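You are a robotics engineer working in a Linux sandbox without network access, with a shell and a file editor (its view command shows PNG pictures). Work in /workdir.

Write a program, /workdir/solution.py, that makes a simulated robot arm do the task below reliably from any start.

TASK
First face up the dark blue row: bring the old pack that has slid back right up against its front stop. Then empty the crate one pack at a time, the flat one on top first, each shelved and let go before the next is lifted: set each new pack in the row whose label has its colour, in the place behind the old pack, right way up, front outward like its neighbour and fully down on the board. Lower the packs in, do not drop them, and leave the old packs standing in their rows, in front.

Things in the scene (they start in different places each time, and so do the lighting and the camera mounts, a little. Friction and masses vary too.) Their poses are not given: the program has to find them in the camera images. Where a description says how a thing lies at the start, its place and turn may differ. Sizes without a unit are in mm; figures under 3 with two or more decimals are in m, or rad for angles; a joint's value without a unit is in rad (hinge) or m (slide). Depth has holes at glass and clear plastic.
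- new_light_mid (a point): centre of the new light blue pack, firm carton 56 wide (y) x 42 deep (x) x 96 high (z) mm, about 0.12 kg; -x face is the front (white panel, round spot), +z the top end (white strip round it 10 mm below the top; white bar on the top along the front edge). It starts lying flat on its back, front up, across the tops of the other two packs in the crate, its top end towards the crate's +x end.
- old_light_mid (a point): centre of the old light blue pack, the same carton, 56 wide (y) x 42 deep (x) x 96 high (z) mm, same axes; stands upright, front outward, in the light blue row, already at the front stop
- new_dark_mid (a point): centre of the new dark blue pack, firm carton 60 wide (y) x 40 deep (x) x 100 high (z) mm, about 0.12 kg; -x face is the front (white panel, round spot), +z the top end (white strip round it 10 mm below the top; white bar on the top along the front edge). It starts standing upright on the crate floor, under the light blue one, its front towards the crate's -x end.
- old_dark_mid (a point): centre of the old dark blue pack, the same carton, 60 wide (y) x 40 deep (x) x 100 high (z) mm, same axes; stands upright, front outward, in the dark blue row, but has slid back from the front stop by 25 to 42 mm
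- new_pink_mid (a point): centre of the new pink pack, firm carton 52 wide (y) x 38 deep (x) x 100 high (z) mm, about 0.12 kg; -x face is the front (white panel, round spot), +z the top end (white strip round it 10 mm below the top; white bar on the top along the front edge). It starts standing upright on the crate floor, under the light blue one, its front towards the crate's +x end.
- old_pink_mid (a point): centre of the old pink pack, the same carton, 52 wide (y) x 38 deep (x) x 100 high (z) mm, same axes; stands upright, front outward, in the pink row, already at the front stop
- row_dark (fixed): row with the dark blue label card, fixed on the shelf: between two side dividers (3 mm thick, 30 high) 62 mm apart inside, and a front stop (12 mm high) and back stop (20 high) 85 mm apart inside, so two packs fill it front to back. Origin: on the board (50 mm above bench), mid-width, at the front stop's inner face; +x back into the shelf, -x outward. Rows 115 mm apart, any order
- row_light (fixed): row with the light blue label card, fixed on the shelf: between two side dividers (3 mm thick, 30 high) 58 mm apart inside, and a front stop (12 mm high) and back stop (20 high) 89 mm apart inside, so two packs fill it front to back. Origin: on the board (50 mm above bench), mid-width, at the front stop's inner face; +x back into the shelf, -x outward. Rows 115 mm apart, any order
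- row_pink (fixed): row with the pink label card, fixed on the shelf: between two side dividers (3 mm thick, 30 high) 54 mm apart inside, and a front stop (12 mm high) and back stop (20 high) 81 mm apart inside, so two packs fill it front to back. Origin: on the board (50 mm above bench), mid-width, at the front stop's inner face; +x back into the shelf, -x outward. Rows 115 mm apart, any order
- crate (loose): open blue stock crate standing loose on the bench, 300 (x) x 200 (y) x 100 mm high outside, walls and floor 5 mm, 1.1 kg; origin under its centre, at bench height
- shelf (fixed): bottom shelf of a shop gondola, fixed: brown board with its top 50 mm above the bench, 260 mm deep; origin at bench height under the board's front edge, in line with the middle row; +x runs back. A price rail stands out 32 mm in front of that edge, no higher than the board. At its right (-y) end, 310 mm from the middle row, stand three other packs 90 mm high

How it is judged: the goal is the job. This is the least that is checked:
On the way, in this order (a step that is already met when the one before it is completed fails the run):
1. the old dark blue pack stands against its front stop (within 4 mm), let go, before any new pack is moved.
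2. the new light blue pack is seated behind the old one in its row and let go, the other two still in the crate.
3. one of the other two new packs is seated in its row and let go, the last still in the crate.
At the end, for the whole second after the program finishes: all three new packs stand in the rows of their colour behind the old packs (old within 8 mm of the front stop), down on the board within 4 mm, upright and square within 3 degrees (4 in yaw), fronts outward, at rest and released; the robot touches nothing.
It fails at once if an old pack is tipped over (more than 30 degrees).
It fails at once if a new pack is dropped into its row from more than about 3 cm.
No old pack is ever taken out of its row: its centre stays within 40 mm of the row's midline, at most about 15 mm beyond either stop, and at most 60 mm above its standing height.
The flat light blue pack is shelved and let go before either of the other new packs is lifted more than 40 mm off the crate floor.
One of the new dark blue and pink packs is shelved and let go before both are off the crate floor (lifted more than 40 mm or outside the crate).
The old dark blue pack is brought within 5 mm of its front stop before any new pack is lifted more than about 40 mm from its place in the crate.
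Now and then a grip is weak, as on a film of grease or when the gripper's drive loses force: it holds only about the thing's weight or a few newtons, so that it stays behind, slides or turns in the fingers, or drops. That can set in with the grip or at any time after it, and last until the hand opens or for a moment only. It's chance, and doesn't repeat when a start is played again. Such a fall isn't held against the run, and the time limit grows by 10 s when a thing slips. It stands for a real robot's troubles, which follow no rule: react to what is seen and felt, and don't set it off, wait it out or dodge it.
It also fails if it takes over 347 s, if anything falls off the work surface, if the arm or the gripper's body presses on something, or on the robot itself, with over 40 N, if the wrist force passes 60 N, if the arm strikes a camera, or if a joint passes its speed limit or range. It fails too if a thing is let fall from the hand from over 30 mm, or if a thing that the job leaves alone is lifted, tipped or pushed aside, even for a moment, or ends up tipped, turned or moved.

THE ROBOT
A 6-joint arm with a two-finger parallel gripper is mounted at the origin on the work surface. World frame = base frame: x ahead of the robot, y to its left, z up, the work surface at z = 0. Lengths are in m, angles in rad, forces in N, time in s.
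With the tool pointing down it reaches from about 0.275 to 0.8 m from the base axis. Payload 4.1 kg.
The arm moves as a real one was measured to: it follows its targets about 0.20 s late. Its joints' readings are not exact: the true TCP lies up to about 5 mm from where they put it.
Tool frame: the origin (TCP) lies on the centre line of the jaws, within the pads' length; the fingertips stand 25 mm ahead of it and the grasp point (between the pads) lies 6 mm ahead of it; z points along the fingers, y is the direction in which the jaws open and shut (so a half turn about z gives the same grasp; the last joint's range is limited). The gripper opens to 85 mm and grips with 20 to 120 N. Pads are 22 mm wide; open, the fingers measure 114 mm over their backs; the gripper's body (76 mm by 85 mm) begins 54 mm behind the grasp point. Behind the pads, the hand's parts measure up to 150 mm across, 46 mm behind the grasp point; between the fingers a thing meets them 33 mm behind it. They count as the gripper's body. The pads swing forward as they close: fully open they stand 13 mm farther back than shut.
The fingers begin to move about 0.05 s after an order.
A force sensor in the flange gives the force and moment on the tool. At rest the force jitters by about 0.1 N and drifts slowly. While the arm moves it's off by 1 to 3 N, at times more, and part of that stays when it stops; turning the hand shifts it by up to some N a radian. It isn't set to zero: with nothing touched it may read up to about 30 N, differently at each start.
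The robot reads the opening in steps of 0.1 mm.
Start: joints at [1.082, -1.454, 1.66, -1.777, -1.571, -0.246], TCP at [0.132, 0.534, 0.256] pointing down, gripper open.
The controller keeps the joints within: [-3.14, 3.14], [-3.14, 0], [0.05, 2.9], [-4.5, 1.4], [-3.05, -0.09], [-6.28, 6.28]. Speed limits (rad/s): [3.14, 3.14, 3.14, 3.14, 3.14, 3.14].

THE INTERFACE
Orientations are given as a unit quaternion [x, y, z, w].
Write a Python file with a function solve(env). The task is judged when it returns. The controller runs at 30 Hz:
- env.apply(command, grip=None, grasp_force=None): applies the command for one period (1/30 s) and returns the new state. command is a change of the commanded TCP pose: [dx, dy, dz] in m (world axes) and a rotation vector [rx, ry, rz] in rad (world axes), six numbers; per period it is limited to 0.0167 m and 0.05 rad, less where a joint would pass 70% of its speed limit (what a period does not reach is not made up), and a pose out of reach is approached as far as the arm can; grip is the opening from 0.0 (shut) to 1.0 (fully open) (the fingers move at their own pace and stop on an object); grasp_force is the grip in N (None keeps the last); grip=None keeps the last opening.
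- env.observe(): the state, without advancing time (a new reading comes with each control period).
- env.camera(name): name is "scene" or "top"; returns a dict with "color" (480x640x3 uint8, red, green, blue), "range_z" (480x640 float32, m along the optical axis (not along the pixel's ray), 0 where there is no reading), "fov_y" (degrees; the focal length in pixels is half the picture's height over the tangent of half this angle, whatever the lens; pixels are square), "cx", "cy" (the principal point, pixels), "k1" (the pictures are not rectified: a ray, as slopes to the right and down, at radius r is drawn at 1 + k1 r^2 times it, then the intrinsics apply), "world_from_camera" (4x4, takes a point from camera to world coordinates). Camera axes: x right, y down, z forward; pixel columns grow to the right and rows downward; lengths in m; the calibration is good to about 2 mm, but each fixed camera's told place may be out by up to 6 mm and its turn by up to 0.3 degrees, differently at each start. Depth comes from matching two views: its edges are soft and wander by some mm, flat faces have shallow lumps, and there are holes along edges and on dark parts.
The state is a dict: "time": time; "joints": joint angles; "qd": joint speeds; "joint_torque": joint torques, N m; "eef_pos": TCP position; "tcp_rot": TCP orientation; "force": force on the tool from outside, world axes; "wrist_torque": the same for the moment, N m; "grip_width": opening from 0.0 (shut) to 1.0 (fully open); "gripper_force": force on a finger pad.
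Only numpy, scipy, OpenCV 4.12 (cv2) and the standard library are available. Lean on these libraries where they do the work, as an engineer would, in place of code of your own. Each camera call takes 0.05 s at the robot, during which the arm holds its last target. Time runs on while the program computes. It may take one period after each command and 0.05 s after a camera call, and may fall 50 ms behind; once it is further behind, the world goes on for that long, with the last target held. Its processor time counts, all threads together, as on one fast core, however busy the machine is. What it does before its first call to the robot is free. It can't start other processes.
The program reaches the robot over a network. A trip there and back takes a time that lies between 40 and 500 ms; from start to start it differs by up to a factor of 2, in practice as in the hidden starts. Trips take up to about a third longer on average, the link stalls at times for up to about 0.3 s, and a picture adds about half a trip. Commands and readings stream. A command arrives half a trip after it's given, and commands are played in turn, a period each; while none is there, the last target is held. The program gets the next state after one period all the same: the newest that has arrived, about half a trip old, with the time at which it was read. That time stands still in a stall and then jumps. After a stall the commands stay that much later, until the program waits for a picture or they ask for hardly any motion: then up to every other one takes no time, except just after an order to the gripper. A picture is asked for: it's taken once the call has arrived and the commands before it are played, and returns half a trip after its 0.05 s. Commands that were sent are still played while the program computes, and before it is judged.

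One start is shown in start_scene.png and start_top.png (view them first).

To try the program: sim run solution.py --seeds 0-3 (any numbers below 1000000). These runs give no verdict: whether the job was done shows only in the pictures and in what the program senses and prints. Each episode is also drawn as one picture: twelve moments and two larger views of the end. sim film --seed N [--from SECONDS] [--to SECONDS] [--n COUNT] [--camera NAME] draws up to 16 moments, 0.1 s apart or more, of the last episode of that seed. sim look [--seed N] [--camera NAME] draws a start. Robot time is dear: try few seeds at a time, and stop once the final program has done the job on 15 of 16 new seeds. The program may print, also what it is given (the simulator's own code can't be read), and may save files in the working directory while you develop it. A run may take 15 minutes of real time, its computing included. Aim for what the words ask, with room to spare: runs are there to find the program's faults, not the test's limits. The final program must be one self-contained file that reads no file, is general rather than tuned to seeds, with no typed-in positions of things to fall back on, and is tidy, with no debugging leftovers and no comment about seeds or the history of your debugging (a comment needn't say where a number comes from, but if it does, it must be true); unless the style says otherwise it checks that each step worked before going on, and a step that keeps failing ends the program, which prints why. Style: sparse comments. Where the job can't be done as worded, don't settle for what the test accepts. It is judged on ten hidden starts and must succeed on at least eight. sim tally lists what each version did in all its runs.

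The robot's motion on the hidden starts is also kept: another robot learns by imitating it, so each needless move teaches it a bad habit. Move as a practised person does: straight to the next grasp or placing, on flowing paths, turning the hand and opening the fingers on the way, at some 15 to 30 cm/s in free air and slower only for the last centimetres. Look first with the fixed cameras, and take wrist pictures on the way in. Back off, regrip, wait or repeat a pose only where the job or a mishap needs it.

View /workdir/start_scene.png

View /workdir/start_top.png

```bash
cd /workdir; ls -la; sim --help; sim run --help; nproc; python3 -V
```

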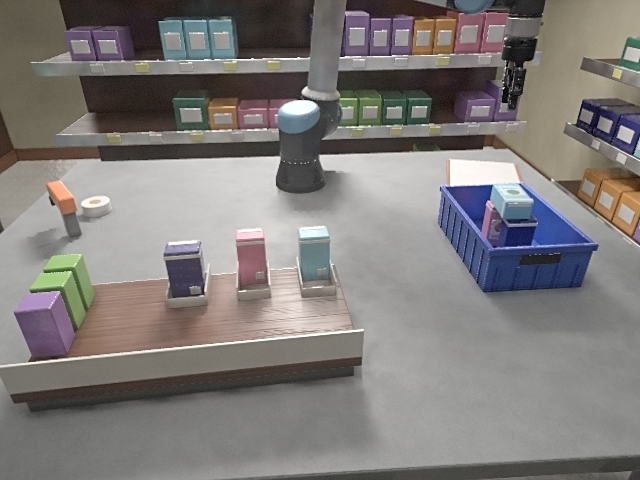

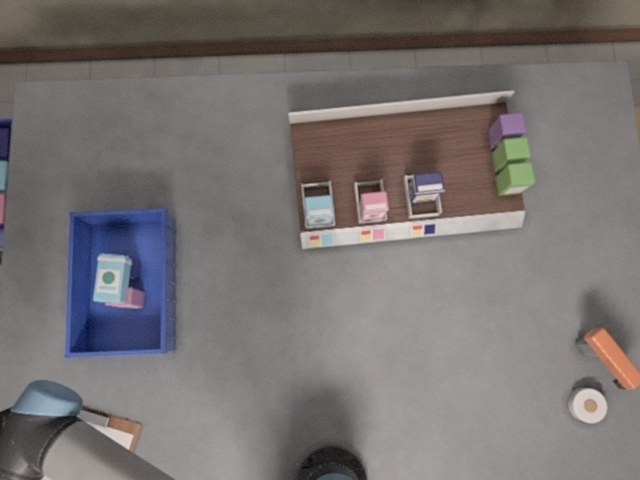

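```text
total 776
drwxr-xr-x  3 agent agent   4096 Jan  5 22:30 .
drwxr-xr-x 23 root  root    4096 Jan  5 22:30 ..
drwxr-xr-x  2 agent agent   4096 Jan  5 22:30 pics
-rw-r--r--  1 agent agent 404411 Jan  1  1970 start_scene.png
-rw-r--r--  1 agent agent 373361 Jan  1  1970 start_top.png
usage: sim [-h] {run,look,film,tally} ...

positional arguments:
  {run,look,film,tally}

options:
  -h, --help            show this help message and exit
usage: sim run [-h] [--seeds SEEDS] [--film] program

positional arguments:
  program

options:
  -h, --help     show this help message and exit
  --seeds SEEDS
  --film
4
Python 3.13.15
```

```bash
cd /workdir; mkdir -p data; cat > dump.py <<'E'
import numpy as np, pickle, time, os
def solve(env):
    s=env.observe(); print(s)
    d={'state':s}
    for k in range(3):
        for n in ('top','scene'):
            d[n+str(k)]=env.camera(n); print(env.observe()['time'])
    for n in ('top0','scene0'): print({k:v for k,v in d[n].items() if k not in('color','range_z')})
    pickle.dump(d,open('data/d_%d.pkl'%int(abs(d['top0']['world_from_camera'][0,3])*1e6),'wb'))
    for i in range(10):
        print(env.apply([0]*6)['time'])
E
sim run dump.py --seeds 0-7; ls data pics; sim look --help; sim film --help
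```

```text
seed 0: ran (7.31 s)
  peaks (forces smoothed over 0.04 s; joint_speed as a share of its limit): {'wrist_N': 0.03, 'joint_speed': 0.0}
  printed:
    {'time': 0.0, 'joints': array([ 1.081896, -1.4535  ,  1.660008, -1.777296, -1.5708  , -0.246108]), 'qd': array([ 8.43477550e-04, -5.31515883e-04, -2.05532403e-03,  1.38953658e-04,
           -1.99659788e-03,  1.80105350e-05]), 'joint_torque': array([ 3.05265589e-03, -2.81129019e+01, -2.27095521e+01, -2.53118512e+00,
           -4.50673346e-03,  2.01914131e-03]), 'eef_pos': array([0.13221579, 0.5338506 , 0.25630186]), 'tcp_rot': array([ 7.87532218e-01,  6.16273483e-01, -3.05975851e-06,  3.36821393e-06]), 'force': array([ 2.88787818,  5.25616084, -8.78529288]), 'wrist_torque': array([ 0.13586352, -0.17149277, -0.05698095]), 'gripper_force': 0.0, 'grip_width': 0.9996955503512881}
    0.6
    1.5583
    2.3833
    3.3167
    4.0667
    5.0917
    {'fov_y': 47.35110153090501, 'cx': 307.2209316418152, 'cy': 243.7569024475178, 'k1': -0.006574394776946733, 'world_from_camera': array([[-0.00728912, -0.98147647,  0.19144399,  0.29947229],
           [-0.999972  ,  0.00683006, -0.00305769,  0.01727945],
           [ 0.00169348, -0.19146092, -0.98149878,  1.21967435],
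           [ 0.        ,  0.        ,  0.        ,  1.        ]])}
    {'fov_y': 54.54536256711099, 'cx': 317.2533911372446, 'cy': 241.36453136749637, 'k1': 0.021500503389427255, 'world_from_camera': array([[ 0.06540945,  0.50797533, -0.85888455,  1.28633207],
           [ 0.99783824, -0.02781029,  0.05954363, -0.02534421],
           [ 0.00636086, -0.86092256, -0.50869626,  0.55515969],
           [ 0.        ,  0.        ,  0.        ,  1.        ]])}
    5.125
    5.1583
    5.2
    5.2333
    5.2667
    5.3
    5.3333
    5.3667
    5.3917
    5.3917
seed 1: ran (5.38 s)
  peaks (forces smoothed over 0.04 s; joint_speed as a share of its limit): {'wrist_N': 0.02, 'joint_speed': 0.0}
  printed:
    {'time': 0.0, 'joints': array([ 1.081896, -1.4535  ,  1.659996, -1.777296, -1.5708  , -0.246096]), 'qd': array([-0.00024527,  0.00023597, -0.00182311,  0.00072868,  0.00103303,
            0.00139175]), 'joint_torque': array([ 4.16554465e-03, -2.81196315e+01, -2.27070121e+01, -2.53042298e+00,
            1.16430001e-03,  4.74541441e-03]), 'eef_pos': array([0.13221764, 0.53385408, 0.25630766]), 'tcp_rot': array([7.87535916e-01, 6.16268757e-01, 2.42392103e-06, 9.33179877e-07]), 'force': array([ 0.70141033, -5.22071263, -2.27106884]), 'wrist_torque': array([-0.04978517,  0.02183032, -0.05102711]), 'gripper_force': 0.0, 'grip_width': 0.9996955503512881}
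    0.4083
    0.9667
    1.525
    2.1083
    2.775
    3.3333
    {'fov_y': 47.35110153090501, 'cx': 307.2209316418152, 'cy': 243.7569024475178, 'k1': -0.006574394776946733, 'world_from_camera': array([[-4.18109944e-02, -9.79004870e-01,  1.99502645e-01,
             2.81966264e-01],
           [-9.99082608e-01,  4.28182444e-02,  7.34990159e-04,
             2.78519989e-02],
           [-9.26191197e-03, -1.99288892e-01, -9.79897012e-01,
             1.24073374e+00],
           [ 0.00000000e+00,  0.00000000e+00,  0.00000000e+00,
             1.00000000e+00]])}
    {'fov_y': 54.54536256711099, 'cx': 317.2533911372446, 'cy': 241.36453136749637, 'k1': 0.021500503389427255, 'world_from_camera': array([[ 0.10246437,  0.47832072, -0.8721871 ,  1.28912549],
           [ 0.99469823, -0.04155946,  0.09406511, -0.04675798],
           [ 0.00874567, -0.87720129, -0.48004313,  0.51678512],
           [ 0.        ,  0.        ,  0.        ,  1.        ]])}
    3.35
    3.3833
    3.4167
    3.45
    3.55
    3.5833
    3.6083
    3.6417
    3.675
    3.7083
seed 2: ran (7.11 s)
  peaks (forces smoothed over 0.04 s; joint_speed as a share of its limit): {'wrist_N': 0.03, 'joint_speed': 0.0}
  printed:
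    {'time': 0.0, 'joints': array([ 1.081908, -1.4535  ,  1.659996, -1.777296, -1.5708  , -0.246096]), 'qd': array([-0.0004416 , -0.00074701,  0.00052253,  0.00136226,  0.00027016,
           -0.00113966]), 'joint_torque': array([ 3.07109205e-03, -2.81241553e+01, -2.27097527e+01, -2.53128742e+00,
           -4.04106553e-03, -3.73039529e-03]), 'eef_pos': array([0.13221123, 0.53385566, 0.25630766]), 'tcp_rot': array([7.87532218e-01, 6.16273483e-01, 2.42392663e-06, 9.33165334e-07]), 'force': array([-0.2185507 , -1.8168733 , -7.59515057]), 'wrist_torque': array([ 0.05392671,  0.1088612 , -0.02628663]), 'gripper_force': 0.0, 'grip_width': 0.9996955503512881}
    0.55
    1.3583
    2.2
    3.1333
    4.025
    4.8667
    {'fov_y': 47.35110153090501, 'cx': 307.2209316418152, 'cy': 243.7569024475178, 'k1': -0.006574394776946733, 'world_from_camera': array([[ 0.01434611, -0.98069885,  0.19499732,  0.29339566],
           [-0.99950707, -0.01951158, -0.02459495,  0.04480731],
           [ 0.02792495, -0.19454836, -0.98049535,  1.24604314],
           [ 0.        ,  0.        ,  0.        ,  1.        ]])}
    {'fov_y': 54.54536256711099, 'cx': 317.2533911372446, 'cy': 241.36453136749637, 'k1': 0.021500503389427255, 'world_from_camera': array([[ 0.05395368,  0.49880558, -0.86503294,  1.30564039],
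           [ 0.99834097, -0.04439034,  0.03667145, -0.01918729],
           [-0.02010718, -0.86557639, -0.50037307,  0.54092894],
           [ 0.        ,  0.        ,  0.        ,  1.        ]])}
    4.9
    4.9333
    4.9917
    5.025
    5.0583
    5.0917
    5.125
    5.1583
    5.1917
    5.225
seed 3: ran (5.71 s)
  peaks (forces smoothed over 0.04 s; joint_speed as a share of its limit): {'wrist_N': 0.02, 'joint_speed': 0.0}
  printed:
    {'time': 0.0, 'joints': array([ 1.081896, -1.4535  ,  1.659996, -1.777296, -1.5708  , -0.246096]), 'qd': array([-0.00070088,  0.00074508, -0.00030637,  0.00167566, -0.00099485,
           -0.00076994]), 'joint_torque': array([-1.22420571e-03, -2.81317556e+01, -2.27109088e+01, -2.52552984e+00,
           -1.61933843e-03, -7.69610584e-04]), 'eef_pos': array([0.13221764, 0.53385408, 0.25630766]), 'tcp_rot': array([7.87535916e-01, 6.16268757e-01, 2.42392103e-06, 9.33179877e-07]), 'force': array([2.54474102, 0.13352729, 0.51844071]), 'wrist_torque': array([-0.00157012, -0.03318623, -0.01309575]), 'gripper_force': 0.0, 'grip_width': 0.9996955503512881}
    0.45
    1.0417
    1.5917
    2.3333
    3.0
    3.6417
    {'fov_y': 47.35110153090501, 'cx': 307.2209316418152, 'cy': 243.7569024475178, 'k1': -0.006574394776946733, 'world_from_camera': array([[ 0.02311566, -0.9860068 ,  0.16509469,  0.30642538],
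           [-0.99971213, -0.02173593,  0.0101592 ,  0.02800905],
           [-0.00642855, -0.165282  , -0.9862254 ,  1.24695348],
           [ 0.        ,  0.        ,  0.        ,  1.        ]])}
    {'fov_y': 54.54536256711099, 'cx': 317.2533911372446, 'cy': 241.36453136749637, 'k1': 0.021500503389427255, 'world_from_camera': array([[ 0.067986  ,  0.50131619, -0.86258911,  1.30486422],
           [ 0.99766388, -0.03995322,  0.05541222, -0.03462802],
           [-0.00668417, -0.86434126, -0.50286132,  0.54220383],
           [ 0.        ,  0.        ,  0.        ,  1.        ]])}
    3.675
    3.7083
    3.7583
    3.7917
    3.825
    3.8583
    3.875
    3.9083
    3.9417
    3.975
seed 4: ran (5.67 s)
  peaks (forces smoothed over 0.04 s; joint_speed as a share of its limit): {'wrist_N': 0.02, 'joint_speed': 0.0}
  printed:
    {'time': 0.0, 'joints': array([ 1.081896, -1.4535  ,  1.659996, -1.777296, -1.5708  , -0.246096]), 'qd': array([-1.15892405e-04,  3.31254401e-04, -9.26486993e-04,  9.14422849e-05,
           -1.41049398e-03,  3.92519941e-04]), 'joint_torque': array([ 2.17609316e-03, -2.81281371e+01, -2.27109318e+01, -2.52925227e+00,
           -8.63066107e-03, -2.84199068e-03]), 'eef_pos': array([0.13221764, 0.53385408, 0.25630766]), 'tcp_rot': array([7.87535916e-01, 6.16268757e-01, 2.42392103e-06, 9.33179877e-07]), 'force': array([-6.49632139, -0.6741148 , -1.88986895]), 'wrist_torque': array([ 0.00073737,  0.20386742, -0.06064257]), 'gripper_force': 0.0, 'grip_width': 0.9996955503512881}
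    0.3917
    1.125
    1.725
    2.3417
    2.9167
    3.5417
    {'fov_y': 47.35110153090501, 'cx': 307.2209316418152, 'cy': 243.7569024475178, 'k1': -0.006574394776946733, 'world_from_camera': array([[ 0.09336996, -0.97522286,  0.20055526,  0.28302233],
           [-0.99562535, -0.09216248,  0.01537004,  0.0147491 ],
           [ 0.00349446, -0.201113  , -0.97956181,  1.24412261],
           [ 0.        ,  0.        ,  0.        ,  1.        ]])}
    {'fov_y': 54.54536256711099, 'cx': 317.2533911372446, 'cy': 241.36453136749637, 'k1': 0.021500503389427255, 'world_from_camera': array([[ 0.07122028,  0.47672197, -0.87616428,  1.30243556],
           [ 0.9974229 , -0.04167604,  0.05840098, -0.00954514],
           [-0.00867403, -0.87806564, -0.47846158,  0.54184419],
           [ 0.        ,  0.        ,  0.        ,  1.        ]])}
    3.575
    3.5833
    3.6167
    3.65
    3.6833
    3.7167
    3.775
    3.8083
    3.8417
    3.85
seed 5: ran (6.87 s)
  peaks (forces smoothed over 0.04 s; joint_speed as a share of its limit): {'wrist_N': 0.03, 'joint_speed': 0.0}
  printed:
    {'time': 0.0, 'joints': array([ 1.081896, -1.4535  ,  1.659996, -1.777308, -1.5708  , -0.246108]), 'qd': array([ 4.83993653e-04,  1.62003369e-03, -1.24623538e-03, -6.11007263e-04,
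           -1.98590523e-04, -6.74388860e-06]), 'joint_torque': array([ 2.68372008e-03, -2.81375430e+01, -2.27160721e+01, -2.52688690e+00,
           -1.00080586e-02,  2.35560240e-03]), 'eef_pos': array([0.13221904, 0.53385671, 0.25630886]), 'tcp_rot': array([ 7.87532218e-01,  6.16273483e-01,  7.90758939e-06, -1.50182509e-06]), 'force': array([ 1.08033809, -6.13774514, -1.24439018]), 'wrist_torque': array([-0.37118315, -0.11718831,  0.24559544]), 'gripper_force': 0.0, 'grip_width': 0.9996955503512881}
    0.5833
    1.4
    2.1917
    3.0333
    3.8583
    4.6833
    {'fov_y': 47.35110153090501, 'cx': 307.2209316418152, 'cy': 243.7569024475178, 'k1': -0.006574394776946733, 'world_from_camera': array([[-0.01601925, -0.98214727,  0.18743031,  0.29191955],
           [-0.99973677,  0.01265386, -0.01913819,  0.0396951 ],
           [ 0.01642481, -0.18768756, -0.98209145,  1.23179546],
           [ 0.        ,  0.        ,  0.        ,  1.        ]])}
    {'fov_y': 54.54536256711099, 'cx': 317.2533911372446, 'cy': 241.36453136749637, 'k1': 0.021500503389427255, 'world_from_camera': array([[ 0.06556134,  0.4932308 , -0.8674244 ,  1.29266373],
           [ 0.99767553, -0.01621413,  0.06618633, -0.03754906],
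           [ 0.01858061, -0.86974736, -0.49314732,  0.54103338],
           [ 0.        ,  0.        ,  0.        ,  1.        ]])}
    4.7167
    4.7417
    4.7417
    4.7417
    4.7667
    4.8
    4.8333
    4.8667
    4.9
    5.0333
seed 6: ran (7.09 s)
  peaks (forces smoothed over 0.04 s; joint_speed as a share of its limit): {'wrist_N': 0.03, 'joint_speed': 0.0}
  printed:
    {'time': 0.0, 'joints': array([ 1.081896, -1.4535  ,  1.659996, -1.777296, -1.5708  , -0.246096]), 'qd': array([-7.94941953e-04,  1.31584565e-03, -3.62679253e-04, -3.28700625e-05,
           -1.18821457e-03,  5.09977403e-04]), 'joint_torque': array([ 5.80270058e-04, -2.81286788e+01, -2.27100922e+01, -2.52444296e+00,
            8.70430131e-04,  2.26116205e-03]), 'eef_pos': array([0.13221764, 0.53385408, 0.25630766]), 'tcp_rot': array([7.87535916e-01, 6.16268757e-01, 2.42392103e-06, 9.33179877e-07]), 'force': array([-2.62217386,  7.08805446,  0.76469462]), 'wrist_torque': array([0.18903615, 0.05334445, 0.08790041]), 'gripper_force': 0.0, 'grip_width': 0.9996955503512881}
    0.525
    1.4917
    2.3
    3.2083
    4.0333
    4.8667
    {'fov_y': 47.35110153090501, 'cx': 307.2209316418152, 'cy': 243.7569024475178, 'k1': -0.006574394776946733, 'world_from_camera': array([[ 0.01259932, -0.9843772 ,  0.17562113,  0.31908617],
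           [-0.99991433, -0.01302647, -0.00127955,  0.01369729],
           [ 0.00354728, -0.17558996, -0.984457  ,  1.23420435],
           [ 0.        ,  0.        ,  0.        ,  1.        ]])}
    {'fov_y': 54.54536256711099, 'cx': 317.2533911372446, 'cy': 241.36453136749637, 'k1': 0.021500503389427255, 'world_from_camera': array([[ 0.08589929,  0.49975997, -0.86189401,  1.28799456],
           [ 0.99630008, -0.04071692,  0.07568539, -0.03114278],
           [ 0.00273086, -0.86520639, -0.50140845,  0.54770081],
           [ 0.        ,  0.        ,  0.        ,  1.        ]])}
    4.9
    4.9333
    4.9667
    4.9667
    4.9667
    5.0
    5.0333
    5.0667
    5.1
    5.1333
seed 7: ran (6.73 s)
  peaks (forces smoothed over 0.04 s; joint_speed as a share of its limit): {'wrist_N': 0.03, 'joint_speed': 0.0}
  printed:
    {'time': 0.0, 'joints': array([ 1.081896, -1.4535  ,  1.659996, -1.777308, -1.5708  , -0.246108]), 'qd': array([-5.71641659e-04,  1.79076429e-05, -3.95479748e-04,  9.35998510e-04,
            6.21662373e-04, -8.92060472e-04]), 'joint_torque': array([ 2.04283562e-03, -2.81228927e+01, -2.27142518e+01, -2.51954871e+00,
           -7.97339431e-03, -7.17064378e-03]), 'eef_pos': array([0.13221904, 0.53385671, 0.25630886]), 'tcp_rot': array([ 7.87532218e-01,  6.16273483e-01,  7.90758939e-06, -1.50182509e-06]), 'force': array([ 1.50807852, -4.96053223,  0.51427581]), 'wrist_torque': array([-0.09918142, -0.03449847,  0.00332541]), 'gripper_force': 0.0, 'grip_width': 0.9996955503512881}
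    0.675
    1.4083
    2.2083
    3.0167
    3.7833
    4.6333
    {'fov_y': 47.35110153090501, 'cx': 307.2209316418152, 'cy': 243.7569024475178, 'k1': -0.006574394776946733, 'world_from_camera': array([[ 0.11494038, -0.97223366,  0.2038392 ,  0.27876255],
           [-0.99334996, -0.11387095,  0.0170078 ,  0.01842492],
           [ 0.00667581, -0.20443854, -0.97885664,  1.22474999],
           [ 0.        ,  0.        ,  0.        ,  1.        ]])}
    {'fov_y': 54.54536256711099, 'cx': 317.2533911372446, 'cy': 241.36453136749637, 'k1': 0.021500503389427255, 'world_from_camera': array([[ 0.08810459,  0.48048886, -0.87256406,  1.28058105],
           [ 0.995829  , -0.06333724,  0.06567342, -0.04252541],
           [-0.02371045, -0.87471072, -0.48406504,  0.51612397],
           [ 0.        ,  0.        ,  0.        ,  1.        ]])}
    4.6667
    4.7
    4.7167
    4.7167
    4.725
    4.7583
    4.7917
    4.825
    4.8583
    4.8917
seed 0 drawn, picture: /workdir/pics/film_8_0.png
seed 1 drawn, picture: /workdir/pics/film_8_1.png
seed 2 drawn, picture: /workdir/pics/film_8_2.png
seed 3 drawn, picture: /workdir/pics/film_8_3.png
seed 4 drawn, picture: /workdir/pics/film_8_4.png
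seed 5 drawn, picture: /workdir/pics/film_8_5.png
seed 6 drawn, picture: /workdir/pics/film_8_6.png
seed 7 drawn, picture: /workdir/pics/film_8_7.png
8 run
data:
d_278762.pkl
d_281966.pkl
d_283022.pkl
d_291919.pkl
d_293395.pkl
d_299472.pkl
d_306425.pkl
d_319086.pkl

pics:
film_8_0.png
film_8_1.png
film_8_2.png
film_8_3.png
film_8_4.png
film_8_5.png
film_8_6.png
film_8_7.png
usage: sim look [-h] [--seed SEED] [--camera CAMERA]

options:
  -h, --help       show this help message and exit
  --seed SEED
  --camera CAMERA
usage: sim film [-h] [--seed SEED] [--from START] [--to STOP] [--n N]
                [--camera CAMERA]

options:
  -h, --help       show this help message and exit
  --seed SEED
  --from START
  --to STOP
  --n N
  --camera CAMERA
```

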